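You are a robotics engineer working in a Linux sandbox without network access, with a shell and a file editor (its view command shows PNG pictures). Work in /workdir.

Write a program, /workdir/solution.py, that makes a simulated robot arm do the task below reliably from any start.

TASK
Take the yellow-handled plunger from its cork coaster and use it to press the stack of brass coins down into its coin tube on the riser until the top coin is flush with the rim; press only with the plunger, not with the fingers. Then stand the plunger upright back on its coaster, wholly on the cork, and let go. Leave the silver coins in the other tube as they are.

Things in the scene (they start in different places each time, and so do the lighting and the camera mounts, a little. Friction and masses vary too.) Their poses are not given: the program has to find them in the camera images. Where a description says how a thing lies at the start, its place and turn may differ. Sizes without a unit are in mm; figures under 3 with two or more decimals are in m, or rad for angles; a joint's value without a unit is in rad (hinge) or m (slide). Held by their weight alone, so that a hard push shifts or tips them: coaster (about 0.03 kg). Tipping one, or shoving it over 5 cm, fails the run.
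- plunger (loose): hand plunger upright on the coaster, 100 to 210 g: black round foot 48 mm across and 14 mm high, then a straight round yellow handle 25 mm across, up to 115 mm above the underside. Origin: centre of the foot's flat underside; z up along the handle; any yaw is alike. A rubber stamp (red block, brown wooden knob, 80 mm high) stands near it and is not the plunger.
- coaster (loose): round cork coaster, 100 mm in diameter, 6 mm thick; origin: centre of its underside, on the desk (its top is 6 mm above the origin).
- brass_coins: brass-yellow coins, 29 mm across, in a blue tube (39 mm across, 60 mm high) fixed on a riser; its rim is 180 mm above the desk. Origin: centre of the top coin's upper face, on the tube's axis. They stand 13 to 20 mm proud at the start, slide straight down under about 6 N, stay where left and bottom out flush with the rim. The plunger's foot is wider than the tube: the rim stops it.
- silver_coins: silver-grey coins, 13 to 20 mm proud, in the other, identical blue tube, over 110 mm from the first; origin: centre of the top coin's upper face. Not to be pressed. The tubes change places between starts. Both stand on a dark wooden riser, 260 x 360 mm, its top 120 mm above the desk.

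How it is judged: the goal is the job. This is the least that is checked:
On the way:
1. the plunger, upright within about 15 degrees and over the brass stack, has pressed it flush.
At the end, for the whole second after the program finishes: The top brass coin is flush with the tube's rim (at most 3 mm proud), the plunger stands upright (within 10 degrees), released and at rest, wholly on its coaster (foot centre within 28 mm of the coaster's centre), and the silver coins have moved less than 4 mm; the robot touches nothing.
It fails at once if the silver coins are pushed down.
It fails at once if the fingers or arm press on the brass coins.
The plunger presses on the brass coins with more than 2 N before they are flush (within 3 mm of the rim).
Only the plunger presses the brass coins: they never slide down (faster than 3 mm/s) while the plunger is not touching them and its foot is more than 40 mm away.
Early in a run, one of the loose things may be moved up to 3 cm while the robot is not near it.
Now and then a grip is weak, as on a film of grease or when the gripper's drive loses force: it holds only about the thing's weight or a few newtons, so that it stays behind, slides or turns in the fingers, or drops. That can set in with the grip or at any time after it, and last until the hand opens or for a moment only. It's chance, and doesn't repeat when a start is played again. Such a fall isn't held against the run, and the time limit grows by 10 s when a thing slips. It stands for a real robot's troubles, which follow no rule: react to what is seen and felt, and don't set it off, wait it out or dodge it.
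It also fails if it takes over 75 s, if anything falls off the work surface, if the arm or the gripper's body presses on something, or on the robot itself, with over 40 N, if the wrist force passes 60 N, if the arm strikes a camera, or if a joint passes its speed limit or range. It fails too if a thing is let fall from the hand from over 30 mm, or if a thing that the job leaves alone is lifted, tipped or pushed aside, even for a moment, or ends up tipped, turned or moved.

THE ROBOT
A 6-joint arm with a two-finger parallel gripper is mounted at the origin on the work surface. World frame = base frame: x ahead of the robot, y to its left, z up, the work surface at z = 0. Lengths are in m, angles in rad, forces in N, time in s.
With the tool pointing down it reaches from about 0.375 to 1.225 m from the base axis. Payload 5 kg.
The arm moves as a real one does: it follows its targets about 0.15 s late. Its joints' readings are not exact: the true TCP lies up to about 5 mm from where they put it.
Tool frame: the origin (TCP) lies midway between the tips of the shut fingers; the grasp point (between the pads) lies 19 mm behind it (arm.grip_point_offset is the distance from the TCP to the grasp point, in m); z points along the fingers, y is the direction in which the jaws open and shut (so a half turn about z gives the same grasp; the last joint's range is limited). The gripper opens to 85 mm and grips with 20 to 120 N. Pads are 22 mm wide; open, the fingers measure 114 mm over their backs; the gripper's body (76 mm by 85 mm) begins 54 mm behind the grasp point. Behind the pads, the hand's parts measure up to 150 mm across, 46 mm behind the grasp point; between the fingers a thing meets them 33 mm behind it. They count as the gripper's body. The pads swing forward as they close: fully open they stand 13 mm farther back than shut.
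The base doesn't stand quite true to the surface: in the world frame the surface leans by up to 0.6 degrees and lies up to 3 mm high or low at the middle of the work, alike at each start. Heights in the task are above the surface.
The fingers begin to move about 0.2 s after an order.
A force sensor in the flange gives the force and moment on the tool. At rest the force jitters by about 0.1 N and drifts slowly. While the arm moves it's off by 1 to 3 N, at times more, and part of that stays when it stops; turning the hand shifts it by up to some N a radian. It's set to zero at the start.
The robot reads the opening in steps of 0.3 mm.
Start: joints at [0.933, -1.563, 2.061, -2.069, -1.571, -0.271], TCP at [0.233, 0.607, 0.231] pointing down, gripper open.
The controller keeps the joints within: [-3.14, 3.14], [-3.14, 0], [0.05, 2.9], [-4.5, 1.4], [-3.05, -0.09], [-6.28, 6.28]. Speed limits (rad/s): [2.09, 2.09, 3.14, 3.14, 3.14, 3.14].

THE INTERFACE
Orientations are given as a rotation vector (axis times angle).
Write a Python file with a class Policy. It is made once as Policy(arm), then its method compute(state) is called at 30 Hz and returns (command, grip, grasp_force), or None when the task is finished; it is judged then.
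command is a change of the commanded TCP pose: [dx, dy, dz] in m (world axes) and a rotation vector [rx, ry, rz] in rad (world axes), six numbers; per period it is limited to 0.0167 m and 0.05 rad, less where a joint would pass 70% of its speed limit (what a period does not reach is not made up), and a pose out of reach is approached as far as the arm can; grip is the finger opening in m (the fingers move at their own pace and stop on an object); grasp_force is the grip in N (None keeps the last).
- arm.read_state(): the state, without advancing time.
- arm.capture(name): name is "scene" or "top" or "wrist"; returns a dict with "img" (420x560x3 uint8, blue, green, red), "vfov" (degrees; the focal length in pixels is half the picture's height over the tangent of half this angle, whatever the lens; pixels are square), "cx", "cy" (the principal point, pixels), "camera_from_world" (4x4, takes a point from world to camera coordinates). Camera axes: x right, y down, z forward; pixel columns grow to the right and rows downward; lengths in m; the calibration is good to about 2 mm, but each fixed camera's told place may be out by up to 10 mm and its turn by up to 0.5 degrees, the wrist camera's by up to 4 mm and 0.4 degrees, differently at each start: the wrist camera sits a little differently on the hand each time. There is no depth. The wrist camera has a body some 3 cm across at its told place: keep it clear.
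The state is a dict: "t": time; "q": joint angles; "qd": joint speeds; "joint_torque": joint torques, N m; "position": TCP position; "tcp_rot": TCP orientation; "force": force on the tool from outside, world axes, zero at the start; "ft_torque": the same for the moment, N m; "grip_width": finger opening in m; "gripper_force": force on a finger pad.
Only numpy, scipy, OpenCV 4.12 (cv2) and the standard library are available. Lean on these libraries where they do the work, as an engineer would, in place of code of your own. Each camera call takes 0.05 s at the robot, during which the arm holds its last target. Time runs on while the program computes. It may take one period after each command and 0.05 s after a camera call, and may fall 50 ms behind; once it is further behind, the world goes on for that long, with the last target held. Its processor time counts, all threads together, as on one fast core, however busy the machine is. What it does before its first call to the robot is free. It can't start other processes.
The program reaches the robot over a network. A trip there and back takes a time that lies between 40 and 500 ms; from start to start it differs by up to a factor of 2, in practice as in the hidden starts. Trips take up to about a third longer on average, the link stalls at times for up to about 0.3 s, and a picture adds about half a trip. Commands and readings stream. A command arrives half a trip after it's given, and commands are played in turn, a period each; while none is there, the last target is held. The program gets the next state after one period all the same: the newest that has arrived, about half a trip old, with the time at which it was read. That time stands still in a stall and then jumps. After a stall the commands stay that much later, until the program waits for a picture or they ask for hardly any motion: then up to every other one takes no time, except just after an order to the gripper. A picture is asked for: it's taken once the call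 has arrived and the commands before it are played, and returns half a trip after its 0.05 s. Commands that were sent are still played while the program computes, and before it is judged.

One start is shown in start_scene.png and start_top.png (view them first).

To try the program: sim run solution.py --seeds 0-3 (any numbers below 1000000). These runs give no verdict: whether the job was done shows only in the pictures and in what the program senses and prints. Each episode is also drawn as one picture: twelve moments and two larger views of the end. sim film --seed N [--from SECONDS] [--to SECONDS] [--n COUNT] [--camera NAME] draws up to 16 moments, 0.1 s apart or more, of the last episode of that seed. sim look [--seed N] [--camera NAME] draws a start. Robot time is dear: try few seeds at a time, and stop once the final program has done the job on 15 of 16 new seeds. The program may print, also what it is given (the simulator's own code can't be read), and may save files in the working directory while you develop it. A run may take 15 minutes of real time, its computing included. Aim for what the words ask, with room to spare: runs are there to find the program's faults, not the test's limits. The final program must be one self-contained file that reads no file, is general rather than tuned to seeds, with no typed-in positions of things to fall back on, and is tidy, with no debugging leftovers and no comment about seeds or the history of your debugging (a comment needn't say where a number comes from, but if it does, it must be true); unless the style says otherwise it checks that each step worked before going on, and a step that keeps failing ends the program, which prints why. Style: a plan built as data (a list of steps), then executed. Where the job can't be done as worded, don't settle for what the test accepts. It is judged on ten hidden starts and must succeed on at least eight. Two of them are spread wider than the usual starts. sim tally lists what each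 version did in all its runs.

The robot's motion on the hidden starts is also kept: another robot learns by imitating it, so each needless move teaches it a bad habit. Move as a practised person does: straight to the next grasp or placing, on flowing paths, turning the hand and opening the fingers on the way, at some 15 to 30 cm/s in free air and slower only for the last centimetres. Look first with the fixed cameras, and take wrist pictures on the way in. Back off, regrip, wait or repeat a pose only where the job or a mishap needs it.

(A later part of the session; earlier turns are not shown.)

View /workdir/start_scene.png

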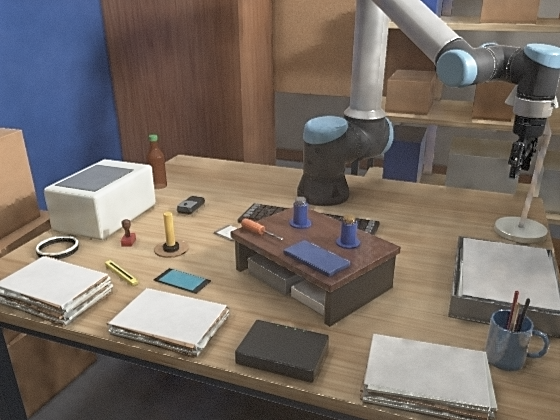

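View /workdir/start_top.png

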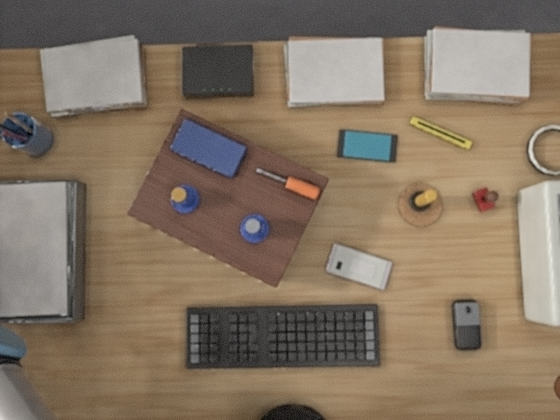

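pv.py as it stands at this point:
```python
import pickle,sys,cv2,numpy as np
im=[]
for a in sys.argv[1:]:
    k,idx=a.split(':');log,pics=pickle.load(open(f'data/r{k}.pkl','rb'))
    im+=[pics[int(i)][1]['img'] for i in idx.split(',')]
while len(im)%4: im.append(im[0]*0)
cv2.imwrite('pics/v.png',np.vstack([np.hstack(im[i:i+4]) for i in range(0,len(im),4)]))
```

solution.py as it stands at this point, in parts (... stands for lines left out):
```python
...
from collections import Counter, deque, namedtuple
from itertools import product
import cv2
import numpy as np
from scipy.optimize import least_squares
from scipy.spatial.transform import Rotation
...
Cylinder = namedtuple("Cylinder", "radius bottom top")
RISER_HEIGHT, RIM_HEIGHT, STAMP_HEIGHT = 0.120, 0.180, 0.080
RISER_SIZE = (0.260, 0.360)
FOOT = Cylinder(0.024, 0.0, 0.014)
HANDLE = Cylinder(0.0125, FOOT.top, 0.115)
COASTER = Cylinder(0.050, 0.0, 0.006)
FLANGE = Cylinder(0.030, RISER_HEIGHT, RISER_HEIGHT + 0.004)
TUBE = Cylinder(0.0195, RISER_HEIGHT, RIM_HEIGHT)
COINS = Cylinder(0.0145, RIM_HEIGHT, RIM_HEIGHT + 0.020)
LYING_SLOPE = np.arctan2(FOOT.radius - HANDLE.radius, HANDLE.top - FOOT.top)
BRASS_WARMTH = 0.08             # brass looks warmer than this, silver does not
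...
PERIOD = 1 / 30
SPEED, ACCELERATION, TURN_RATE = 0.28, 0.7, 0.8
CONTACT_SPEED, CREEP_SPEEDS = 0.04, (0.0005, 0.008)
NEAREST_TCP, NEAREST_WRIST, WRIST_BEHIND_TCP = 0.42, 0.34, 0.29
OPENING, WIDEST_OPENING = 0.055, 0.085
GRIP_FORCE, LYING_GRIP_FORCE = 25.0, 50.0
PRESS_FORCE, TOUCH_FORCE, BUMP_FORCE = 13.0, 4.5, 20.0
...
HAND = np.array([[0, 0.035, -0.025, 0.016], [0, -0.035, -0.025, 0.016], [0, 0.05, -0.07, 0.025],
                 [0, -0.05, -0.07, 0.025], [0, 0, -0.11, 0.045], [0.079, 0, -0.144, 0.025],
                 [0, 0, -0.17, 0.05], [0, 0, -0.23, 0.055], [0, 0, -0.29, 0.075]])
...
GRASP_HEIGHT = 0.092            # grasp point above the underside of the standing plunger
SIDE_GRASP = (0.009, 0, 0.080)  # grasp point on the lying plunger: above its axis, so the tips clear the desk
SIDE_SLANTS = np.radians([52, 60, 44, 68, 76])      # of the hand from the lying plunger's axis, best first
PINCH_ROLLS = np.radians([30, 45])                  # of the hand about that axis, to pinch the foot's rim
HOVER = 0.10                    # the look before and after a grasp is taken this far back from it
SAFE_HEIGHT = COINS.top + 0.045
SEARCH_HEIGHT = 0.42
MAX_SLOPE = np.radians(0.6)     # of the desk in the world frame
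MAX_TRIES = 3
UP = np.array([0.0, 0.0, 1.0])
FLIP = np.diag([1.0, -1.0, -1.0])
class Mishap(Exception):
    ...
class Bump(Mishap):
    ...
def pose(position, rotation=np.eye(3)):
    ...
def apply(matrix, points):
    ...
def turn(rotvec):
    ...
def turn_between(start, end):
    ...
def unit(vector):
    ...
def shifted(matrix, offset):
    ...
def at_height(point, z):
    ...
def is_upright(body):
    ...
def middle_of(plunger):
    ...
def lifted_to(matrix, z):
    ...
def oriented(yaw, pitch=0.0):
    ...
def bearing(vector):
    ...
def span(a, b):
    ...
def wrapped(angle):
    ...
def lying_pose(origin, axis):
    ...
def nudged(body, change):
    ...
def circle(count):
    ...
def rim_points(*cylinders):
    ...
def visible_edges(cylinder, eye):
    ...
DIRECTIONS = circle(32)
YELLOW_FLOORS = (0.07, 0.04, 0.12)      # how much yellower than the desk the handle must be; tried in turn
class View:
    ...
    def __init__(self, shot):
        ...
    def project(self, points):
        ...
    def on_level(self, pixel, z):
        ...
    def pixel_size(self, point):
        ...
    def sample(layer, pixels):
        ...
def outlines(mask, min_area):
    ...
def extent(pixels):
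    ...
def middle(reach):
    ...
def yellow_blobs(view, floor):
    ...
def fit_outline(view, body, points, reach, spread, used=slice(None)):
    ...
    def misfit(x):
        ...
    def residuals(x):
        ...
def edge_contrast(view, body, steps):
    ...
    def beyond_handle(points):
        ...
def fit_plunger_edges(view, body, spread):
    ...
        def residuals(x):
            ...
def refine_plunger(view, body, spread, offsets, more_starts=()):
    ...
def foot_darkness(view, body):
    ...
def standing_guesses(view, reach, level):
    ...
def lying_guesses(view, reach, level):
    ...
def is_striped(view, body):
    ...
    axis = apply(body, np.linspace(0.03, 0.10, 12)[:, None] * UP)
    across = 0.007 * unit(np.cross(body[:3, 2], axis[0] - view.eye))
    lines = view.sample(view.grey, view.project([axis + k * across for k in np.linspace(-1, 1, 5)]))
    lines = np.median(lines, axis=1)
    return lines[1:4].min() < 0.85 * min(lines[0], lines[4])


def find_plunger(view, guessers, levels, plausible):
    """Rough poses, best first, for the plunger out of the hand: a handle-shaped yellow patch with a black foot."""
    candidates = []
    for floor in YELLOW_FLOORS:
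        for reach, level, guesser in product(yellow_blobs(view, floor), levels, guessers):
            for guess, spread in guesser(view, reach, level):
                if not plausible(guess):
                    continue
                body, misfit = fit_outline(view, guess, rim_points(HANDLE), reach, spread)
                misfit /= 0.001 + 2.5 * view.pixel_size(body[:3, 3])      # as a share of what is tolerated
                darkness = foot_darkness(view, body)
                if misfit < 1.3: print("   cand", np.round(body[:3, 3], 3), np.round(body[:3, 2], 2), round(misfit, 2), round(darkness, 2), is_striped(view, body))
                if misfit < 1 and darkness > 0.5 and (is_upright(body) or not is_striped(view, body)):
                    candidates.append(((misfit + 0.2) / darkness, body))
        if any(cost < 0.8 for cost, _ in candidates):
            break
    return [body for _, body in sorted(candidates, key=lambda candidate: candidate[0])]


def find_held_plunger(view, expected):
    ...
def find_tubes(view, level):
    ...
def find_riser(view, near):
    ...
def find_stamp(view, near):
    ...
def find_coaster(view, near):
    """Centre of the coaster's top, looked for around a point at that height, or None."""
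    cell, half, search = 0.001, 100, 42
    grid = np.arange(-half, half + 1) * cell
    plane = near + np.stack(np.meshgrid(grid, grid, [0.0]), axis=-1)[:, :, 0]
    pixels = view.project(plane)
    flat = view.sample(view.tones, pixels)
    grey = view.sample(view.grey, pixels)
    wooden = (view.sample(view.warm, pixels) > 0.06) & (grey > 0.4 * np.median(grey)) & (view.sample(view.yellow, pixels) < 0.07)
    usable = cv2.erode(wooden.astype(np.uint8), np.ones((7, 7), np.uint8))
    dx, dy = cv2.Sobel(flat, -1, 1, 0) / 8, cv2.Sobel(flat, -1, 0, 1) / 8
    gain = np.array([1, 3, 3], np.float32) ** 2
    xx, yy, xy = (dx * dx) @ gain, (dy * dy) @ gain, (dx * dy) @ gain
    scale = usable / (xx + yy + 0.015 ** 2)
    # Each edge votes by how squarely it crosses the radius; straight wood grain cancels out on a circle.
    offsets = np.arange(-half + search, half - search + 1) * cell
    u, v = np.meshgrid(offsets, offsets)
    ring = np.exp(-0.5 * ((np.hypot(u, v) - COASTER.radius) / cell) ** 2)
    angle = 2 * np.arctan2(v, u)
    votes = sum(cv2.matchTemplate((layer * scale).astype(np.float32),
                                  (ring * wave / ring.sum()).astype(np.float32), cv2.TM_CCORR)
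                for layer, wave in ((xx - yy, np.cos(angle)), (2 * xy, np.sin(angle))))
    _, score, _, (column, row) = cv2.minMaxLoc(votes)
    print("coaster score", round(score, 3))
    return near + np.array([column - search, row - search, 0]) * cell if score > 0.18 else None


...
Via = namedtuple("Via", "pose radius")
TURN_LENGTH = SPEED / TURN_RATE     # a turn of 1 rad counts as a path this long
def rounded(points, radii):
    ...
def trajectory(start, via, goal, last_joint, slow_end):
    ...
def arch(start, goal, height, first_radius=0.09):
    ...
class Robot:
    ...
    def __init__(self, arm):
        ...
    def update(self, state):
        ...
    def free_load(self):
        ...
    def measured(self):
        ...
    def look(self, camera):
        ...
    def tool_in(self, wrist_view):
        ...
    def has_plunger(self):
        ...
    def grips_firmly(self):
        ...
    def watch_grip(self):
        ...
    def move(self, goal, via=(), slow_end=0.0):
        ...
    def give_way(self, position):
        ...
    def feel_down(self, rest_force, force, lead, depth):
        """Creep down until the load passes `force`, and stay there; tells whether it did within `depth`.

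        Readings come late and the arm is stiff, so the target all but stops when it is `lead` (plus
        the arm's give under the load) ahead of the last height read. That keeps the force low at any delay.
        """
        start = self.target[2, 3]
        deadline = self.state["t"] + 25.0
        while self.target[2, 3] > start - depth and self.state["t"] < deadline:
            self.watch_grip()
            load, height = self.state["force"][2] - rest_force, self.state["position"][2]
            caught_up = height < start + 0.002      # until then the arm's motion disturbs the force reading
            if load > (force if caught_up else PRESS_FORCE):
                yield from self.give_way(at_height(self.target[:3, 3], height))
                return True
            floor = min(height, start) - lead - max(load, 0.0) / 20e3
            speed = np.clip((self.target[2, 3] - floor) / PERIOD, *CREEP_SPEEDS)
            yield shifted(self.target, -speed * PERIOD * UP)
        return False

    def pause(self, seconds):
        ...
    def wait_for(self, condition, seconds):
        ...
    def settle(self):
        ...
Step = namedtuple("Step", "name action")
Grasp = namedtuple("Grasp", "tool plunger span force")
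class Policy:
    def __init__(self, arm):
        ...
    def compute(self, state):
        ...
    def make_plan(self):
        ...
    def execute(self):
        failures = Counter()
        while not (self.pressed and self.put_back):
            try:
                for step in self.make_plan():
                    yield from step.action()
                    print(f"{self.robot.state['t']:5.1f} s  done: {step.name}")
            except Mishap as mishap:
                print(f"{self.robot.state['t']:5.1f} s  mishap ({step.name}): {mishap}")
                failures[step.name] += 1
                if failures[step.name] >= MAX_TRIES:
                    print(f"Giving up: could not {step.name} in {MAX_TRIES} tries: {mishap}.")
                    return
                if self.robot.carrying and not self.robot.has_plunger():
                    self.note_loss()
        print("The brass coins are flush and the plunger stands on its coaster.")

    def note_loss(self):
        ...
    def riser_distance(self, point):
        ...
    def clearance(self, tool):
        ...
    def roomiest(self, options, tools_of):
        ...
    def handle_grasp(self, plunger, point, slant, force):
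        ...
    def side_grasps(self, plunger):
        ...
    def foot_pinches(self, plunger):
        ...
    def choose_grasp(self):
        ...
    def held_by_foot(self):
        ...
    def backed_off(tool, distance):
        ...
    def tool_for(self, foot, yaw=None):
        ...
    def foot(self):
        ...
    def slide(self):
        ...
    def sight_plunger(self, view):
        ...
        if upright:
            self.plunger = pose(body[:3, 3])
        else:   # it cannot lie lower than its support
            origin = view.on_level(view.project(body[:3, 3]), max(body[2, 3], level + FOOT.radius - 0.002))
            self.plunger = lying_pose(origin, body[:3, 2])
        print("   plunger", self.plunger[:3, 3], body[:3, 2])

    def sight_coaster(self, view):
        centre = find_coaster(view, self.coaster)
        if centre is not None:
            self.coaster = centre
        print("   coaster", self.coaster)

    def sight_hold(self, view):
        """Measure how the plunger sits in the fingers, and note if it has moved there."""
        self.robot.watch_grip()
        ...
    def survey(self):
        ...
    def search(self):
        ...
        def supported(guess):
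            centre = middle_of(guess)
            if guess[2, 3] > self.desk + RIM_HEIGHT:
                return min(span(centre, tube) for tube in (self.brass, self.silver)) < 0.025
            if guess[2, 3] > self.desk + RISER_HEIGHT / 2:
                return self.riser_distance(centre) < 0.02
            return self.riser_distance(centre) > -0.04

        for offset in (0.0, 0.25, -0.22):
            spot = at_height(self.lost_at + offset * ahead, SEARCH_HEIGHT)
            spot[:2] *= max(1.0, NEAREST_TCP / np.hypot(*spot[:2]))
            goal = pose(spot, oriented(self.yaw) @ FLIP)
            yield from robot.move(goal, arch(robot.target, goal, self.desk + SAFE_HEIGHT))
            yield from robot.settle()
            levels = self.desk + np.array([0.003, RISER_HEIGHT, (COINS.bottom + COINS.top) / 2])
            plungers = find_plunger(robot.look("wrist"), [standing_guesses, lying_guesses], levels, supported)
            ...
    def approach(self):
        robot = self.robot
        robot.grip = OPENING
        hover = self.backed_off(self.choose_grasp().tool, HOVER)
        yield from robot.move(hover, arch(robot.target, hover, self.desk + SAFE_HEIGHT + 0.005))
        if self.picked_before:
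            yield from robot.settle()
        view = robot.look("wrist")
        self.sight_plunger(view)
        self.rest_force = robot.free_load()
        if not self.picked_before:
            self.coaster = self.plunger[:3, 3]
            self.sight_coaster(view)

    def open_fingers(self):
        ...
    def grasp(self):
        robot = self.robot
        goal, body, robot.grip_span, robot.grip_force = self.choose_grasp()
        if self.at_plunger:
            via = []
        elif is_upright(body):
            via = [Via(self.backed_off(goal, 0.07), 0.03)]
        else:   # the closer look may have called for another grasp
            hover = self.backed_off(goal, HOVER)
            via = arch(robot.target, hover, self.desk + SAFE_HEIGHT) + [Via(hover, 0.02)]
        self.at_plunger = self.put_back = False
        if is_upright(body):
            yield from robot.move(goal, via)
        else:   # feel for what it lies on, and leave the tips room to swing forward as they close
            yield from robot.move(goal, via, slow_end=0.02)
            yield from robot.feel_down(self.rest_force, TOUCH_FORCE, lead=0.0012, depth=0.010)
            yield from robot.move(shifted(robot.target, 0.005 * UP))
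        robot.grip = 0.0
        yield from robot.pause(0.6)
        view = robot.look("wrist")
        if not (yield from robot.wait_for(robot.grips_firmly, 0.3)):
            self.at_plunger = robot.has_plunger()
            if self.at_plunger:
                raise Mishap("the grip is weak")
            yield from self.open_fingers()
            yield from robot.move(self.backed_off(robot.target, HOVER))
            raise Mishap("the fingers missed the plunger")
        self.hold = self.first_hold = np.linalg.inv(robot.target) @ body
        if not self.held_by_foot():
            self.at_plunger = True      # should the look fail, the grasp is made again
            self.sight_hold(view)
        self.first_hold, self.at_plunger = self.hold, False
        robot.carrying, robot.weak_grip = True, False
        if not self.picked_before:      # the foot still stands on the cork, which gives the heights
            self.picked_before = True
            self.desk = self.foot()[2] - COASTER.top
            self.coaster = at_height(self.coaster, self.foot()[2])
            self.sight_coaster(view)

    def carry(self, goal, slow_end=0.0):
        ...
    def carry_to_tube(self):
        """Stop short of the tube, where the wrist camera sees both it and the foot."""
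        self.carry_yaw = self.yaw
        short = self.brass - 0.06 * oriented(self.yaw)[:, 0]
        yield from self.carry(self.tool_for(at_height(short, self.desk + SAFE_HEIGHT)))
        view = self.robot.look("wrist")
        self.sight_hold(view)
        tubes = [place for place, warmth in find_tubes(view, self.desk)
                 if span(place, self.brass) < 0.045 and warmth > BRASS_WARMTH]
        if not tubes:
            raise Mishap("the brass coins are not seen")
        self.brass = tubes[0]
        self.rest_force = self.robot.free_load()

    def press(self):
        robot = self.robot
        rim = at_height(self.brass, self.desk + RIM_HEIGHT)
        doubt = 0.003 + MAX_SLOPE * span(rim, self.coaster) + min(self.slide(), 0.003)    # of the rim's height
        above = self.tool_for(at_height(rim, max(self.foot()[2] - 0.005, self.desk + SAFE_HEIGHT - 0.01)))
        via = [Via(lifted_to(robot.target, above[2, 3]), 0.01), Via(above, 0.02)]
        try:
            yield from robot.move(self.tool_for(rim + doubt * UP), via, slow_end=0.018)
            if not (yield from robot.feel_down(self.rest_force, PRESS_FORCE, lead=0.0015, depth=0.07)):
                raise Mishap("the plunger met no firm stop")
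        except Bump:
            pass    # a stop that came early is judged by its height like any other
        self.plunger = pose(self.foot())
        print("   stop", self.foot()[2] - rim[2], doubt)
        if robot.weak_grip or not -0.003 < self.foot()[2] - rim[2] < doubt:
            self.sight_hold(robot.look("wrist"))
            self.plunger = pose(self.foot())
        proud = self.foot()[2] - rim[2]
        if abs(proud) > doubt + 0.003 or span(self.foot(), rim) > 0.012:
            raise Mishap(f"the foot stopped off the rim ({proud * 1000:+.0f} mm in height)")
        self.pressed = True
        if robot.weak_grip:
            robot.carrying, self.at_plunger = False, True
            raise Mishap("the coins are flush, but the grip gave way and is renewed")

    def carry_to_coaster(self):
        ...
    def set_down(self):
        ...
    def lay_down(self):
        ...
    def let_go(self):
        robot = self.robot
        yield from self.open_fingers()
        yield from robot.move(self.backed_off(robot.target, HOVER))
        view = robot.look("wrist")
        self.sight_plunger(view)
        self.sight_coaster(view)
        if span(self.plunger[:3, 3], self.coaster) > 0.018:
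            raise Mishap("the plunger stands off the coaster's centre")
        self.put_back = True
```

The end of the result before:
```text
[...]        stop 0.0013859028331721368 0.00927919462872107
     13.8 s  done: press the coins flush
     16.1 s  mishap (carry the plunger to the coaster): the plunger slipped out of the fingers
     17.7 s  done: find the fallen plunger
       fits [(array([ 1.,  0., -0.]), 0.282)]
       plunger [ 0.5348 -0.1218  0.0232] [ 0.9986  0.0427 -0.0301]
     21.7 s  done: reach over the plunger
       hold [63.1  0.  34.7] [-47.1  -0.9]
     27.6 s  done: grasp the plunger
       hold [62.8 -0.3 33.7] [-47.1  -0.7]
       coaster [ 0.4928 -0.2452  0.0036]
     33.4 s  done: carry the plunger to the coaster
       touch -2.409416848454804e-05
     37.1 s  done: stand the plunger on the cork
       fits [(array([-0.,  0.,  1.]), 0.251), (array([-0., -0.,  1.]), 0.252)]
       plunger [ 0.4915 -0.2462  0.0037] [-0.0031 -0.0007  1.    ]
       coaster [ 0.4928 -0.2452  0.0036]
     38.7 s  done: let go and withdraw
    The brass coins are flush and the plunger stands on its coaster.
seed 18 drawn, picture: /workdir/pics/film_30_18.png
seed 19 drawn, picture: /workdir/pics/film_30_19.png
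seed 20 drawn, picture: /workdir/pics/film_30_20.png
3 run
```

```bash
cd /workdir; python3 pv.py 679265:10,11,12,13 90273:4,5,6,7,8 754906:6,7,8
```

View /workdir/pics/v.png

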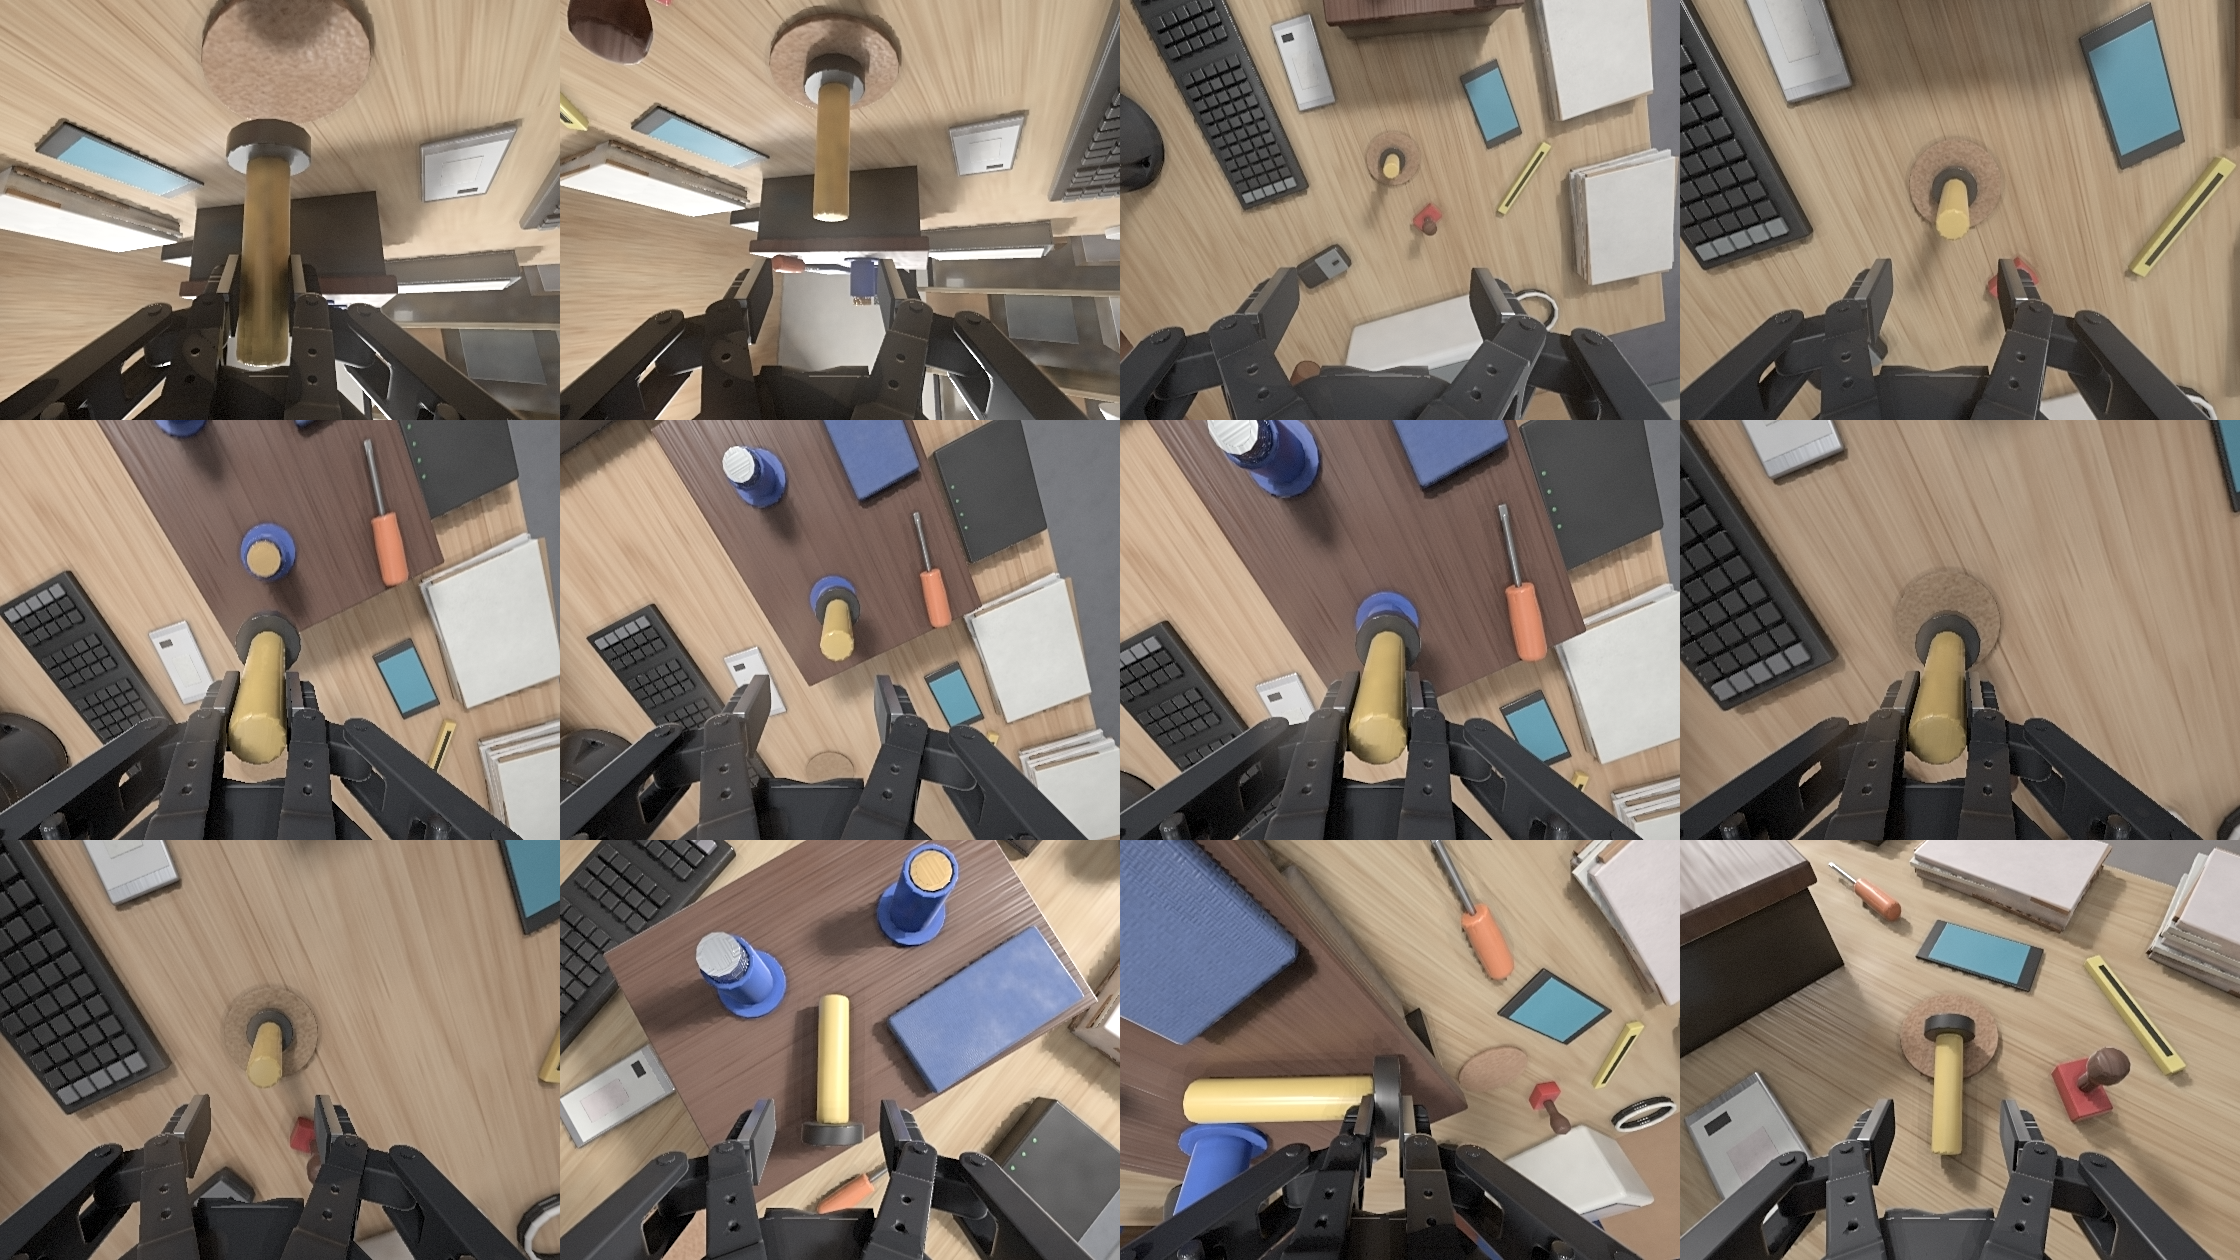

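```bash
cd /workdir; cp solution.py v2.py; python3 - <<'E'
import re
s=open('solution.py').read()
def rep(a,b):
    global s
    assert s.count(a)==1,(s.count(a),a)
    s=s.replace(a,b)
def between(a,b,new):
    global s
    i=s.index(a); j=s.index(b,i); s=s[:i]+new+s[j:]
s='\n'.join(l for l in s.split('\n') if not re.match(r'\s*(if misfit < 1.3: )?print\("(  |coaster)',l))
rep("def find_plunger(view, guessers, levels, plausible):","def find_plunger(view, guessers, levels, plausible, min_darkness=0.0):")
rep('''    """Rough poses, best first, for the plunger out of the hand: a handle-shaped yellow patch with a black foot."""''',
'''    """Rough poses, best first, of the plunger out of the hand: a handle-shaped yellow patch, its foot black."""''')
rep("darkness > 0.5 and","darkness >= min_darkness and")
rep("(misfit + 0.2) / darkness","(misfit + 0.2) / (darkness + 0.2)")
rep("cost < 0.8","cost < 0.67")
rep('''            plungers = find_plunger(robot.look("wrist"), [standing_guesses, lying_guesses], levels, supported)''','''            view = robot.look("wrist")
            plungers = find_plunger(view, [standing_guesses, lying_guesses], levels, supported, min_darkness=0.5)''')
rep("0.001, 100, 42","0.001, 105, 48")
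rep('''    def sight_coaster(self, view):
        centre = find_coaster(view, self.coaster)
        if centre is not None:
''','''    def sight_coaster(self, view, ignore=0.0):
        """Update the coaster's place if it is seen more than `ignore` from where it is believed to be."""
        centre = find_coaster(view, self.coaster)
        if centre is not None and span(centre, self.coaster) > ignore:
''')
rep('''self.foot()[2])
            self.sight_coaster(view)
''','''self.foot()[2])
''')
rep('''        self.sight_hold(view)
        self.sight_coaster(view)
''','''        self.sight_hold(view)
        self.sight_coaster(view, ignore=0.009)      # half hidden by the plunger, it is seen less exactly
''')
rep("force if caught_up else PRESS_FORCE","force if caught_up else BUMP_FORCE")
rep('''                    yield from step.action()
                    print(f"{self.robot.state['t']:5.1f} s  done: {step.name}")''','''                    result = yield from step.action()
                    print(f"{self.robot.state['t']:5.1f} s  done: {step.name}" + (f" ({result})" if result else ""))''')
rep('''the grip gave way and is renewed")
''','''the grip gave way and is renewed")
        return f"firm stop {proud * 1000:+.0f} mm from the rim's expected height"
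''')
rep('''        if span(self.plunger[:3, 3], self.coaster) > 0.018:
            raise Mishap("the plunger stands off the coaster's centre")
        self.put_back = True
''','''        offset = span(self.plunger[:3, 3], self.coaster)
        if offset > 0.018:
            raise Mishap("the plunger stands off the coaster's centre")
        self.put_back = True
        return f"the plunger stands {offset * 1000:.0f} mm from the coaster's centre"
''')
open('solution.py','w').write(s)
E
awk 'length>120{print FILENAME": "FNR": "length}' solution.py; cat solution.py; python3 - <<'E'
import pickle,glob,numpy as np
for f in sorted(glob.glob('/workdir/data/r*.pkl')):
    log,_=pickle.load(open(f,'rb'))
    z=np.array([l[0]['position'][2] for l in log]);F=np.array([l[0]['force'][2] for l in log]);w=np.array([l[0]['grip_width'] for l in log])
    i=np.nonzero((F>10)&(z>.2))[0]
    if not len(i):continue
    i=i[0];s=slice(max(i-150,0),i);m=(z[s]>z[i]+.001)&(z[s]<z[i]+.022);base=np.median(F[s][z[s]>z[i]+.03]) if (z[s]>z[i]+.03).any() else np.nan
    print(f[-11:],'base %.1f plateau %.1f max %.1f'%(base,np.median(F[s][m][-15:])-base,F[s][m].max()-base),'peak %.1f'%F[i:i+20].max(),'touch peak %.1f'%F[z<.12].max())
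E
```

```text
solution.py: 402: 121
solution.py: 439: 129
"""Press the brass coins flush with the plunger, then stand the plunger back on its coaster.

The job is a list of steps (Policy.make_plan). Each step checks its own result and raises a Mishap
if it did not work; the plan is then built anew from what is known.

Poses are 4x4 matrices. The plunger's frame has its origin under the foot, z along the handle and,
where it is grasped, y along the jaws.
"""
from collections import Counter, deque, namedtuple
from itertools import product

import cv2
import numpy as np
from scipy.optimize import least_squares
from scipy.spatial.transform import Rotation

# ---- The things (m) ----
Cylinder = namedtuple("Cylinder", "radius bottom top")
RISER_HEIGHT, RIM_HEIGHT, STAMP_HEIGHT = 0.120, 0.180, 0.080
RISER_SIZE = (0.260, 0.360)
FOOT = Cylinder(0.024, 0.0, 0.014)
HANDLE = Cylinder(0.0125, FOOT.top, 0.115)
COASTER = Cylinder(0.050, 0.0, 0.006)
FLANGE = Cylinder(0.030, RISER_HEIGHT, RISER_HEIGHT + 0.004)
TUBE = Cylinder(0.0195, RISER_HEIGHT, RIM_HEIGHT)
COINS = Cylinder(0.0145, RIM_HEIGHT, RIM_HEIGHT + 0.020)
LYING_SLOPE = np.arctan2(FOOT.radius - HANDLE.radius, HANDLE.top - FOOT.top)
BRASS_WARMTH = 0.08             # brass looks warmer than this, silver does not

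# ---- The robot (m, s, N, rad) ----
PERIOD = 1 / 30
SPEED, ACCELERATION, TURN_RATE = 0.28, 0.7, 0.8
CONTACT_SPEED, CREEP_SPEEDS = 0.04, (0.0005, 0.008)
NEAREST_TCP, NEAREST_WRIST, WRIST_BEHIND_TCP = 0.42, 0.34, 0.29
OPENING, WIDEST_OPENING = 0.055, 0.085
GRIP_FORCE, LYING_GRIP_FORCE = 25.0, 50.0
PRESS_FORCE, TOUCH_FORCE, BUMP_FORCE = 13.0, 4.5, 20.0
# Spheres (x, y, z, radius) in the tool frame that stand for fingers, gripper, camera and wrist.
HAND = np.array([[0, 0.035, -0.025, 0.016], [0, -0.035, -0.025, 0.016], [0, 0.05, -0.07, 0.025],
                 [0, -0.05, -0.07, 0.025], [0, 0, -0.11, 0.045], [0.079, 0, -0.144, 0.025],
                 [0, 0, -0.17, 0.05], [0, 0, -0.23, 0.055], [0, 0, -0.29, 0.075]])

# ---- The job (m) ----
GRASP_HEIGHT = 0.092            # grasp point above the underside of the standing plunger
SIDE_GRASP = (0.009, 0, 0.080)  # grasp point on the lying plunger: above its axis, so the tips clear the desk
SIDE_SLANTS = np.radians([52, 60, 44, 68, 76])      # of the hand from the lying plunger's axis, best first
PINCH_ROLLS = np.radians([30, 45])                  # of the hand about that axis, to pinch the foot's rim
HOVER = 0.10                    # the look before and after a grasp is taken this far back from it
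SAFE_HEIGHT = COINS.top + 0.045
SEARCH_HEIGHT = 0.42
MAX_SLOPE = np.radians(0.6)     # of the desk in the world frame
MAX_TRIES = 3

UP = np.array([0.0, 0.0, 1.0])
FLIP = np.diag([1.0, -1.0, -1.0])


class Mishap(Exception):
    """A step did not do what it should."""


class Bump(Mishap):
    """A move met firm resistance."""


# =====================================================================================================
# Geometry
# =====================================================================================================
def pose(position, rotation=np.eye(3)):
    matrix = np.eye(4)
    matrix[:3, :3], matrix[:3, 3] = rotation, position
    return matrix


def apply(matrix, points):
    return np.asarray(points) @ matrix[:3, :3].T + matrix[:3, 3]


def turn(rotvec):
    return Rotation.from_rotvec(rotvec).as_matrix()


def turn_between(start, end):
    return Rotation.from_matrix(end[:3, :3] @ start[:3, :3].T).as_rotvec()


def unit(vector):
    return vector / np.linalg.norm(vector, axis=-1, keepdims=True)


def shifted(matrix, offset):
    return pose(matrix[:3, 3] + offset, matrix[:3, :3])


def at_height(point, z):
    return np.array([point[0], point[1], z])


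def is_upright(body):
    return body[2, 2] > 0.7


def middle_of(plunger):
    return apply(plunger, HANDLE.top / 2 * UP)


def lifted_to(matrix, z):
    return shifted(matrix, max(z - matrix[2, 3], 0.0) * UP)


def oriented(yaw, pitch=0.0):
    return Rotation.from_euler("ZY", [yaw, pitch]).as_matrix()


def bearing(vector):
    return np.arctan2(vector[1], vector[0])


def span(a, b):
    """Level distance between two points."""
    return np.hypot(a[0] - b[0], a[1] - b[1])


def wrapped(angle):
    return (angle + np.pi) % (2 * np.pi) - np.pi


def lying_pose(origin, axis):
    """Frame with this z axis and a level y axis; x points upward."""
    side = unit(np.cross(axis, UP))
    return pose(origin, np.column_stack([np.cross(side, axis), side, axis]))


def nudged(body, change):
    """The body shifted by change[:3] and tipped by change[3:] about the grasp point, in its own axes."""
    rotation = cv2.Rodrigues(np.array([change[3], change[4], 0.0]))[0]
    return body @ pose(change[:3] + GRASP_HEIGHT * (UP - rotation[:, 2]), rotation)


def circle(count):
    angles = np.linspace(0, 2 * np.pi, count, endpoint=False)
    return np.column_stack([np.cos(angles), np.sin(angles)])


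def rim_points(*cylinders):
    return np.vstack([np.column_stack([c.radius * circle(24), np.full(24, z)])
                      for c in cylinders for z in (c.bottom, c.top)])


def visible_edges(cylinder, eye):
    """Points on the edges of a cylinder that are seen from `eye`, and their tangents (body frame)."""
    toward = bearing(eye)
    half = np.arccos(min(1.0, cylinder.radius / max(np.hypot(eye[0], eye[1]), 1e-9)))
    around = np.linspace(-np.pi, np.pi, 40, endpoint=False)
    rows = []
    for z, end_seen in ((cylinder.bottom, eye[2] < cylinder.bottom), (cylinder.top, eye[2] > cylinder.top)):
        rows += [(toward + a, z, 1.0) for a in around if end_seen or abs(a) < half]
    if half > 0:
        heights = np.arange(cylinder.bottom + 0.004, cylinder.top - 0.002, 0.005)
        rows += [(toward + side, z, 0.0) for side in (-half, half) for z in heights]
    angle, z, on_end = np.array(rows).T
    points = np.column_stack([cylinder.radius * np.cos(angle), cylinder.radius * np.sin(angle), z])
    return points, np.column_stack([-np.sin(angle) * on_end, np.cos(angle) * on_end, 1 - on_end])


# =====================================================================================================
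# Vision
# =====================================================================================================
DIRECTIONS = circle(32)
YELLOW_FLOORS = (0.07, 0.04, 0.12)      # how much yellower than the desk the handle must be; tried in turn


class View:
    """One picture, its camera model and the colour maps drawn from it."""

    def __init__(self, shot):
        self.image = shot["img"]
        self.focal = self.image.shape[0] / 2 / np.tan(np.radians(shot["vfov"]) / 2)
        self.centre = np.array([shot["cx"], shot["cy"]])
        self.from_world = np.asarray(shot["camera_from_world"])
        self.pose = np.linalg.inv(self.from_world)
        self.eye = self.pose[:3, 3]
        smooth = cv2.GaussianBlur(self.image.astype(np.float32), (0, 0), 0.8)
        b, g, r = cv2.split(smooth)
        self.grey = (b + g + r) / 3
        self.warm = (r - b) / (r + b + 20)
        self.red = (r - g) / (r + g + 20)
        self.blue = (b - np.maximum(r, g)) / (b + 25)
        yellow = np.minimum(1.6 * g - 0.6 * r - b, 1.5 * (r - b)) / (g + 10)
        wood = ((r > g) & (g > b) & (g > 90) & (r - b > 0.2 * r))[::4, ::4]
        self.yellow = yellow - (np.median(yellow[::4, ::4][wood]) if wood.any() else 0.0)
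        self.tones = cv2.merge([np.log(self.grey + 40), (r - b) / (r + b + 80), (2 * g - r - b) / (g + 80)])

    def project(self, points):
        local = apply(self.from_world, points)
        return local[..., :2] / local[..., 2:] * self.focal + self.centre

    def on_level(self, pixel, z):
        """The point at height z that is seen at a pixel."""
        ray = self.pose[:3, :3] @ np.append((np.asarray(pixel) - self.centre) / self.focal, 1.0)
        return self.eye + ray * (z - self.eye[2]) / ray[2]

    def pixel_size(self, point):
        return apply(self.from_world, point)[2] / self.focal

    @staticmethod
    def sample(layer, pixels):
        pixels = np.asarray(pixels, np.float32)
        values = cv2.remap(layer, pixels.reshape(-1, pixels.shape[-2], 2), None, cv2.INTER_LINEAR,
                           borderMode=cv2.BORDER_REPLICATE)
        return values.reshape(pixels.shape[:-1] + layer.shape[2:])


def outlines(mask, min_area):
    contours = cv2.findContours(mask.astype(np.uint8), cv2.RETR_EXTERNAL, cv2.CHAIN_APPROX_SIMPLE)[0]
    return [c for c in contours if cv2.contourArea(c) >= min_area]


def extent(pixels):
    """How far a set of pixels reaches in each direction: a description of its convex outline."""
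    return (np.reshape(pixels, (-1, 2)) @ DIRECTIONS.T).max(axis=0)


def middle(reach):
    return 2 * reach @ DIRECTIONS / len(DIRECTIONS)


def yellow_blobs(view, floor):
    """Extents of the yellow patches, each cut at a level that suits its own strength."""
    blobs = []
    for contour in outlines(view.yellow > floor, 30):
        x, y, w, h = cv2.boundingRect(contour)
        inside = cv2.drawContours(np.zeros((h, w), np.uint8), [contour], 0, 1, -1, offset=(-x, -y)) > 0
        patch = view.yellow[y:y + h, x:x + w]
        core = (inside & (patch > 0.4 * np.percentile(patch[inside], 90))).astype(np.uint8)
        size = 3 if inside.sum() < 2000 else 9
        kernel = cv2.getStructuringElement(cv2.MORPH_ELLIPSE, (size, size))
        parts = outlines(cv2.morphologyEx(core, cv2.MORPH_OPEN, kernel), 20)
        if parts:
            blobs.append(extent(max(parts, key=cv2.contourArea) + (x, y)) + 0.5)
    return blobs


def fit_outline(view, body, points, reach, spread, used=slice(None)):
    """Move a body (by about `spread` per freedom) until its outline matches; gives it and the misfit."""
    def misfit(x):
        return (extent(view.project(apply(nudged(body, x * spread), points))) - reach)[used]

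    def residuals(x):
        error = misfit(x)
        return np.concatenate([error / (1 + error ** 2) ** 0.25, 0.7 * x])

    x = least_squares(residuals, np.zeros(5), method="lm", xtol=1e-3, ftol=1e-3).x
    body_fit = nudged(body, x * spread)
    return body_fit, np.abs(misfit(x)).mean() * view.pixel_size(apply(body_fit, points.mean(axis=0)))


def edge_contrast(view, body, steps):
    """Edge strength on short lines across the plunger's predicted edges.

    Gives the edge points (body frame), the lines' outward directions, their pixels and the strengths.
    """
    eye = apply(np.linalg.inv(body), view.eye)
    handle, foot = visible_edges(HANDLE, eye), visible_edges(FOOT, eye)
    cover = extent(view.project(apply(body, rim_points(HANDLE))))

    def beyond_handle(points):
        outside = view.project(apply(body, points)) @ DIRECTIONS.T - cover
        return outside.max(axis=1)

    border, clear = beyond_handle(handle[0]) > -0.5, beyond_handle(foot[0]) > 2
    points, tangents = (np.vstack([h[border], f[clear]]) for h, f in zip(handle, foot))
    pixels = view.project(apply(body, points))
    normals = unit(view.project(apply(body, points + 1e-4 * tangents)) - pixels)[:, ::-1] * (1, -1)
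    normals *= np.sign(((pixels - view.project(apply(body, points * UP))) * normals).sum(axis=1))[:, None]
    line = pixels[:, None] + steps[:, None] * normals[:, None]
    across = normals[:, None]
    contrast = np.linalg.norm(view.sample(view.tones, line + 0.5 * across)
                              - view.sample(view.tones, line - 0.5 * across), axis=2)
    # The handle's edge has yellow on its inner side only; this tells it from the fingers' edges.
    inner, outer = view.sample(view.yellow, line - 2.5 * across), view.sample(view.yellow, line + 2.5 * across)
    likely = np.clip((inner - outer) / 0.1, 0.1, 1.0) * np.clip(inner / 0.15, 0.1, 1.0)
    contrast[:border.sum()] *= likely[:border.sum()]
    return points, normals, line, contrast


def fit_plunger_edges(view, body, spread):
    """Refine the plunger's pose on the sharp edges of its handle and foot; gives it and a score."""
    for search in (4.0, 3.0, 2.0, 1.5):
        steps = np.arange(-search, search + 0.1, 0.25)
        points, normals, line, contrast = edge_contrast(view, body, steps)
        best = np.arange(len(points)), (contrast * np.exp(-0.5 * (steps / search) ** 2)).argmax(axis=1)
        weight = np.minimum(contrast[best] / 0.06, 1.0)

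        def residuals(x):
            error = ((view.project(apply(nudged(body, x * spread), points)) - line[best]) * normals).sum(axis=1)
            return np.concatenate([weight * error / (0.3 + error ** 2) ** 0.35, 0.7 * x])

        body = nudged(body, least_squares(residuals, np.zeros(5), method="lm", xtol=1e-2, ftol=1e-2).x * spread)
    return body, np.sqrt(edge_contrast(view, body, np.zeros(1))[3]).mean()


def refine_plunger(view, body, spread, offsets, more_starts=()):
    """The best edge fit from starts along the line of sight, which the outline tells least well."""
    away = unit(apply(body, GRASP_HEIGHT * UP) - view.eye)
    starts = [shifted(body, offset * away) for offset in offsets] + list(more_starts)
    return max((fit_plunger_edges(view, start, spread) for start in starts), key=lambda fit: fit[1])


def foot_darkness(view, body):
    """Share of the foot, beside the handle, that looks black."""
    ring = np.column_stack([0.8 * FOOT.radius * circle(24), np.full(24, FOOT.top / 2)])
    pixels = view.project(apply(body, ring))
    handle = view.project(apply(body, rim_points(HANDLE)))
    pixels = pixels[(pixels @ DIRECTIONS.T - extent(handle)).max(axis=1) > 0.5]
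    if len(pixels) == 0:
        return 0.0
    bright = view.sample(view.grey, (handle + handle.mean(axis=0)) / 2).max()
    return np.mean((view.sample(view.grey, pixels) < 0.65 * bright) & (view.sample(view.blue, pixels) < 0.2))


def standing_guesses(view, reach, level):
    """(pose, spread) of a plunger that stands at this level and would show as this yellow patch."""
    return [(pose(at_height(view.on_level(middle(reach), level + 0.075), level)),
             np.array([0.03, 0.03, 0.0005, 0.001, 0.001]))]


def lying_guesses(view, reach, level):
    """The same for a plunger that lies there, with its foot at either end of the patch."""
    centre, height = middle(reach), level + (FOOT.radius + HANDLE.radius) / 2
    radial = reach - DIRECTIONS @ centre
    along = DIRECTIONS[radial.argmax()] * radial.max()
    ends = [view.on_level(centre + sign * along, height) for sign in (-1, 1)]
    axes = [unit(unit(b - a) - np.tan(LYING_SLOPE) * UP) for a, b in (ends, ends[::-1])]
    return [(lying_pose(np.mean(ends, axis=0) - axis * (HANDLE.bottom + HANDLE.top) / 2, axis),
             np.array([0.002, 0.02, 0.02, 0.2, 0.005])) for axis in axes]


def is_striped(view, body):
    """Whether a dark line runs along the middle of the handle; the plunger has none."""
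    axis = apply(body, np.linspace(0.03, 0.10, 12)[:, None] * UP)
    across = 0.007 * unit(np.cross(body[:3, 2], axis[0] - view.eye))
    lines = view.sample(view.grey, view.project([axis + k * across for k in np.linspace(-1, 1, 5)]))
< truncated lines 346-766 >
...r the hand at the plunger")
        return grasp

    def held_by_foot(self):
        return self.robot.grip_span == FOOT.top

    @staticmethod
    def backed_off(tool, distance):
        return shifted(tool, distance * unit(UP - tool[:3, 2]))

    def tool_for(self, foot, yaw=None):
        """Tool pose that holds the plunger upright with its foot at a point."""
        return pose(foot, oriented(self.carry_yaw if yaw is None else yaw)) @ np.linalg.inv(self.hold)

    def foot(self):
        return (self.robot.target @ self.hold)[:3, 3]

    def slide(self):
        """How far the foot seems to have moved in the hand since the grasp."""
        return np.linalg.norm(self.hold[:3, 3] - self.first_hold[:3, 3])

    # ---- Looks ----
    def sight_plunger(self, view):
        """Measure the plunger near where it is believed to be; it counts as lost if it is not there."""
        upright = is_upright(self.plunger)
        centre = middle_of(self.plunger)
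        level = self.plunger[2, 3] if upright else self.desk + RISER_HEIGHT * (centre[2] > RISER_HEIGHT)
        bodies = find_plunger(view, [standing_guesses if upright else lying_guesses], [level],
                              lambda guess: span(middle_of(guess), centre) < 0.08)
        if not bodies:
            self.plunger, self.lost_at = None, centre
            raise Mishap("the plunger is not where it should be")
        spread = np.array([0.01, 0.01, 0.005, 0.005, 0.005] if upright else [0.01, 0.01, 0.01, 0.05, 0.03])
        fits = [refine_plunger(view, body, spread, (-0.008, 0.0, 0.008)) for body in bodies[:3]]
        body = max(fits, key=lambda fit: fit[1])[0]
        if upright:
            self.plunger = pose(body[:3, 3])
        else:   # it cannot lie lower than its support
            origin = view.on_level(view.project(body[:3, 3]), max(body[2, 3], level + FOOT.radius - 0.002))
            self.plunger = lying_pose(origin, body[:3, 2])

    def sight_coaster(self, view, ignore=0.0):
        """Update the coaster's place if it is seen more than `ignore` from where it is believed to be."""
        centre = find_coaster(view, self.coaster)
        if centre is not None and span(centre, self.coaster) > ignore:
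            self.coaster = centre

    def sight_hold(self, view):
        """Measure how the plunger sits in the fingers, and note if it has moved there."""
        self.robot.watch_grip()
        tool = self.robot.tool_in(view)
        plunger = find_held_plunger(view, tool @ self.hold)
        if plunger is None:
            raise Mishap("the plunger is not seen in the fingers")
        self.hold = np.linalg.inv(tool) @ plunger
        if self.slide() > 0.006:
            self.robot.weak_grip = True

    # ---- Steps ----
    def survey(self):
        yield from self.robot.pause(PERIOD)
        view = self.robot.look("top")
        tubes = find_tubes(view, self.desk)
        if not tubes:
            raise Mishap("no coin tube is seen")
        self.riser = find_riser(view, np.median([place for place, _ in tubes], axis=0))
        tubes = sorted((tube for tube in tubes if self.riser_distance(tube[0]) < 0.02), key=lambda tube: tube[1])
        if len(tubes) != 2 or tubes[1][1] - tubes[0][1] < BRASS_WARMTH:
            raise Mishap("one tube of brass coins and one of silver coins are not seen")
        plungers = find_plunger(view, [standing_guesses], [self.desk + COASTER.top],
                                lambda guess: self.riser_distance(guess[:3, 3]) > 0)
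        if not plungers:
            raise Mishap("the plunger is not seen")
        self.plunger = plungers[0]
        (self.silver, _), (self.brass, _) = tubes
        self.stamp = find_stamp(view, self.plunger[:3, 3])
        self.yaw = bearing(self.brass - self.plunger[:3, 3])    # the wrist camera leads on the way to the tube

    def search(self):
        """Look down from high up, around the place where the plunger was lost."""
        robot = self.robot
        robot.grip = WIDEST_OPENING     # the fingers then hide the least
        ahead = oriented(self.yaw)[:, 0]

        def supported(guess):
            centre = middle_of(guess)
            if guess[2, 3] > self.desk + RIM_HEIGHT:
                return min(span(centre, tube) for tube in (self.brass, self.silver)) < 0.025
            if guess[2, 3] > self.desk + RISER_HEIGHT / 2:
                return self.riser_distance(centre) < 0.02
            return self.riser_distance(centre) > -0.04

        for offset in (0.0, 0.25, -0.22):
            spot = at_height(self.lost_at + offset * ahead, SEARCH_HEIGHT)
            spot[:2] *= max(1.0, NEAREST_TCP / np.hypot(*spot[:2]))
            goal = pose(spot, oriented(self.yaw) @ FLIP)
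            yield from robot.move(goal, arch(robot.target, goal, self.desk + SAFE_HEIGHT))
            yield from robot.settle()
            levels = self.desk + np.array([0.003, RISER_HEIGHT, (COINS.bottom + COINS.top) / 2])
            view = robot.look("wrist")
            plungers = find_plunger(view, [standing_guesses, lying_guesses], levels, supported, min_darkness=0.5)
            if plungers:
                self.plunger = plungers[0]
                return
        raise Mishap("the plunger is not seen")

    def approach(self):
        robot = self.robot
        robot.grip = OPENING
        hover = self.backed_off(self.choose_grasp().tool, HOVER)
        yield from robot.move(hover, arch(robot.target, hover, self.desk + SAFE_HEIGHT + 0.005))
        if self.picked_before:
            yield from robot.settle()
        view = robot.look("wrist")
        self.sight_plunger(view)
        self.rest_force = robot.free_load()
        if not self.picked_before:
            self.coaster = self.plunger[:3, 3]
            self.sight_coaster(view)

    def open_fingers(self):
        robot = self.robot
        robot.carrying, robot.grip = False, OPENING
        if not (yield from robot.wait_for(lambda: robot.state["grip_width"] > robot.grip_span + 0.005, 2.0)):
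            raise Mishap("the fingers did not open")

    def grasp(self):
        robot = self.robot
        goal, body, robot.grip_span, robot.grip_force = self.choose_grasp()
        if self.at_plunger:
            via = []
        elif is_upright(body):
            via = [Via(self.backed_off(goal, 0.07), 0.03)]
        else:   # the closer look may have called for another grasp
            hover = self.backed_off(goal, HOVER)
            via = arch(robot.target, hover, self.desk + SAFE_HEIGHT) + [Via(hover, 0.02)]
        self.at_plunger = self.put_back = False
        if is_upright(body):
            yield from robot.move(goal, via)
        else:   # feel for what it lies on, and leave the tips room to swing forward as they close
            yield from robot.move(goal, via, slow_end=0.02)
            yield from robot.feel_down(self.rest_force, TOUCH_FORCE, lead=0.0012, depth=0.010)
            yield from robot.move(shifted(robot.target, 0.005 * UP))
        robot.grip = 0.0
        yield from robot.pause(0.6)
        view = robot.look("wrist")
        if not (yield from robot.wait_for(robot.grips_firmly, 0.3)):
            self.at_plunger = robot.has_plunger()
            if self.at_plunger:
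                raise Mishap("the grip is weak")
            yield from self.open_fingers()
            yield from robot.move(self.backed_off(robot.target, HOVER))
            raise Mishap("the fingers missed the plunger")
        self.hold = self.first_hold = np.linalg.inv(robot.target) @ body
        if not self.held_by_foot():
            self.at_plunger = True      # should the look fail, the grasp is made again
            self.sight_hold(view)
        self.first_hold, self.at_plunger = self.hold, False
        robot.carrying, robot.weak_grip = True, False
        if not self.picked_before:      # the foot still stands on the cork, which gives the heights
            self.picked_before = True
            self.desk = self.foot()[2] - COASTER.top
            self.coaster = at_height(self.coaster, self.foot()[2])

    def carry(self, goal, slow_end=0.0):
        """Lift the plunger, take it over the tubes and bring the tool to a pose."""
        start, via = self.robot.target, []
        if not is_upright(start @ self.hold):       # draw it out from whatever it rolled against
            start = start @ pose(-0.06 * UP)
            via = [Via(start, 0.03)]
        hang = goal[2, 3] - (goal @ self.hold)[2, 3]
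        # The lift is straight until the foot is above the riser and the fingers would be off the handle.
        radius = 0.09 if self.foot()[2] < RISER_HEIGHT / 2 else 0.03
        via += arch(start, goal, self.desk + SAFE_HEIGHT + hang, radius)
        yield from self.robot.move(goal, via, slow_end)

    def carry_to_tube(self):
        """Stop short of the tube, where the wrist camera sees both it and the foot."""
        self.carry_yaw = self.yaw
        short = self.brass - 0.06 * oriented(self.yaw)[:, 0]
        yield from self.carry(self.tool_for(at_height(short, self.desk + SAFE_HEIGHT)))
        view = self.robot.look("wrist")
        self.sight_hold(view)
        tubes = [place for place, warmth in find_tubes(view, self.desk)
                 if span(place, self.brass) < 0.045 and warmth > BRASS_WARMTH]
        if not tubes:
            raise Mishap("the brass coins are not seen")
        self.brass = tubes[0]
        self.rest_force = self.robot.free_load()

    def press(self):
        robot = self.robot
        rim = at_height(self.brass, self.desk + RIM_HEIGHT)
        doubt = 0.003 + MAX_SLOPE * span(rim, self.coaster) + min(self.slide(), 0.003)    # of the rim's height
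        above = self.tool_for(at_height(rim, max(self.foot()[2] - 0.005, self.desk + SAFE_HEIGHT - 0.01)))
        via = [Via(lifted_to(robot.target, above[2, 3]), 0.01), Via(above, 0.02)]
        try:
            yield from robot.move(self.tool_for(rim + doubt * UP), via, slow_end=0.018)
            if not (yield from robot.feel_down(self.rest_force, PRESS_FORCE, lead=0.0015, depth=0.07)):
                raise Mishap("the plunger met no firm stop")
        except Bump:
            pass    # a stop that came early is judged by its height like any other
        self.plunger = pose(self.foot())
        if robot.weak_grip or not -0.003 < self.foot()[2] - rim[2] < doubt:
            self.sight_hold(robot.look("wrist"))
            self.plunger = pose(self.foot())
        proud = self.foot()[2] - rim[2]
        if abs(proud) > doubt + 0.003 or span(self.foot(), rim) > 0.012:
            raise Mishap(f"the foot stopped off the rim ({proud * 1000:+.0f} mm in height)")
        self.pressed = True
        if robot.weak_grip:
            robot.carrying, self.at_plunger = False, True
            raise Mishap("the coins are flush, but the grip gave way and is renewed")
        return f"firm stop {proud * 1000:+.0f} mm from the rim's expected height"

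    def carry_to_coaster(self):
        robot = self.robot
        self.carry_yaw = self.yaw
        if not is_upright(self.plunger):    # the hand will lean: let it lean where there is room
            now = bearing(robot.target[:3, 0])
            yaws = sorted(np.radians(np.arange(-120, 121, 20)), key=lambda yaw: abs(wrapped(yaw - now)))
            self.carry_yaw, _ = self.roomiest(yaws, lambda yaw: [self.tool_for(self.coaster, yaw)])
        yield from self.carry(self.tool_for(self.coaster + 0.045 * UP))
        if not is_upright(self.plunger):
            yield from robot.settle()
        view = robot.look("wrist")
        self.sight_hold(view)
        self.sight_coaster(view, ignore=0.009)      # half hidden by the plunger, it is seen less exactly
        self.rest_force = robot.free_load()

    def set_down(self):
        robot = self.robot
        via = [Via(self.tool_for(self.coaster + 0.025 * UP), 0.02)]
        margin = 0.002 + min(self.slide(), 0.004) + (0.0 if is_upright(self.plunger) else 0.003)
        yield from robot.move(self.tool_for(self.coaster + margin * UP), via, slow_end=0.01)
        if not (yield from robot.feel_down(self.rest_force, TOUCH_FORCE, lead=0.0009, depth=0.055)):
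            raise Mishap("the foot did not touch the coaster")
        self.plunger = pose(self.coaster)

    def lay_down(self):
        """Lay the plunger with its foot on the coaster, turned so that a slanted grasp has room."""
        robot = self.robot
        turns = np.radians(sorted(range(-180, 180, 20), key=abs))
        bodies = [lying_pose(self.coaster + FOOT.radius * UP,
                             oriented(bearing(self.plunger[:3, 2]) + extra, LYING_SLOPE)[:, 0]) for extra in turns]
        to_tool = np.linalg.inv(self.hold)
        body, _ = self.roomiest(bodies, lambda option: [option @ to_tool, self.side_grasps(option)[0].tool])
        yield from self.carry(shifted(body @ to_tool, 0.008 * UP), slow_end=0.03)
        if not (yield from robot.feel_down(robot.free_load(), TOUCH_FORCE, lead=0.0012, depth=0.025)):
            raise Mishap("the plunger did not touch down")
        self.plunger = body
        yield from self.open_fingers()
        yield from robot.move(self.backed_off(robot.target, HOVER))

    def let_go(self):
        robot = self.robot
        yield from self.open_fingers()
        yield from robot.move(self.backed_off(robot.target, HOVER))
        view = robot.look("wrist")
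        self.sight_plunger(view)
        self.sight_coaster(view)
        offset = span(self.plunger[:3, 3], self.coaster)
        if offset > 0.018:
            raise Mishap("the plunger stands off the coaster's centre")
        self.put_back = True
        return f"the plunger stands {offset * 1000:.0f} mm from the coaster's centre"
r110640.pkl base -1.4 plateau 4.6 max 5.5 peak 22.5 touch peak 16.2
r158894.pkl base nan plateau nan max nan peak 12.0 touch peak 14.4
r164308.pkl base -1.1 plateau 4.6 max 5.8 peak 25.6 touch peak 19.1
r173248.pkl base -1.4 plateau 4.6 max 5.9 peak 22.5 touch peak 15.7
r195541.pkl base -1.3 plateau 4.7 max 5.6 peak 26.2 touch peak 20.2
r240756.pkl base -1.8 plateau 4.6 max 5.8 peak 23.7 touch peak 14.1
r244119.pkl base -0.9 plateau 4.5 max 5.6 peak 21.9 touch peak 18.5
r338666.pkl base nan plateau nan max nan peak 11.4 touch peak 16.3
r410069.pkl base -1.4 plateau 4.6 max 5.5 peak 22.5 touch peak 13.9
r586286.pkl base -1.4 plateau 4.9 max 6.2 peak 23.0 touch peak 21.2
r599785.pkl base -0.8 plateau 4.7 max 5.4 peak 22.5 touch peak 13.1
r679265.pkl base -1.3 plateau 4.8 max 5.4 peak 21.7 touch peak 24.5
r684229.pkl base -2.2 plateau 4.7 max 5.9 peak 22.3 touch peak 12.6
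r687607.pkl base -2.2 plateau 4.9 max 6.2 peak 24.8 touch peak 20.6
a/r7018.pkl base -1.4 plateau 4.8 max 5.7 peak 23.4 touch peak 14.4
r754906.pkl base -1.0 plateau 4.7 max 5.8 peak 21.3 touch peak 15.5
r852028.pkl base -0.8 plateau 4.3 max 5.2 peak 20.6 touch peak 14.6
/r88652.pkl base -1.2 plateau 4.4 max 5.9 peak 21.5 touch peak 14.5
/r90273.pkl base -1.2 plateau 4.7 max 5.4 peak 22.0 touch peak 20.1
```

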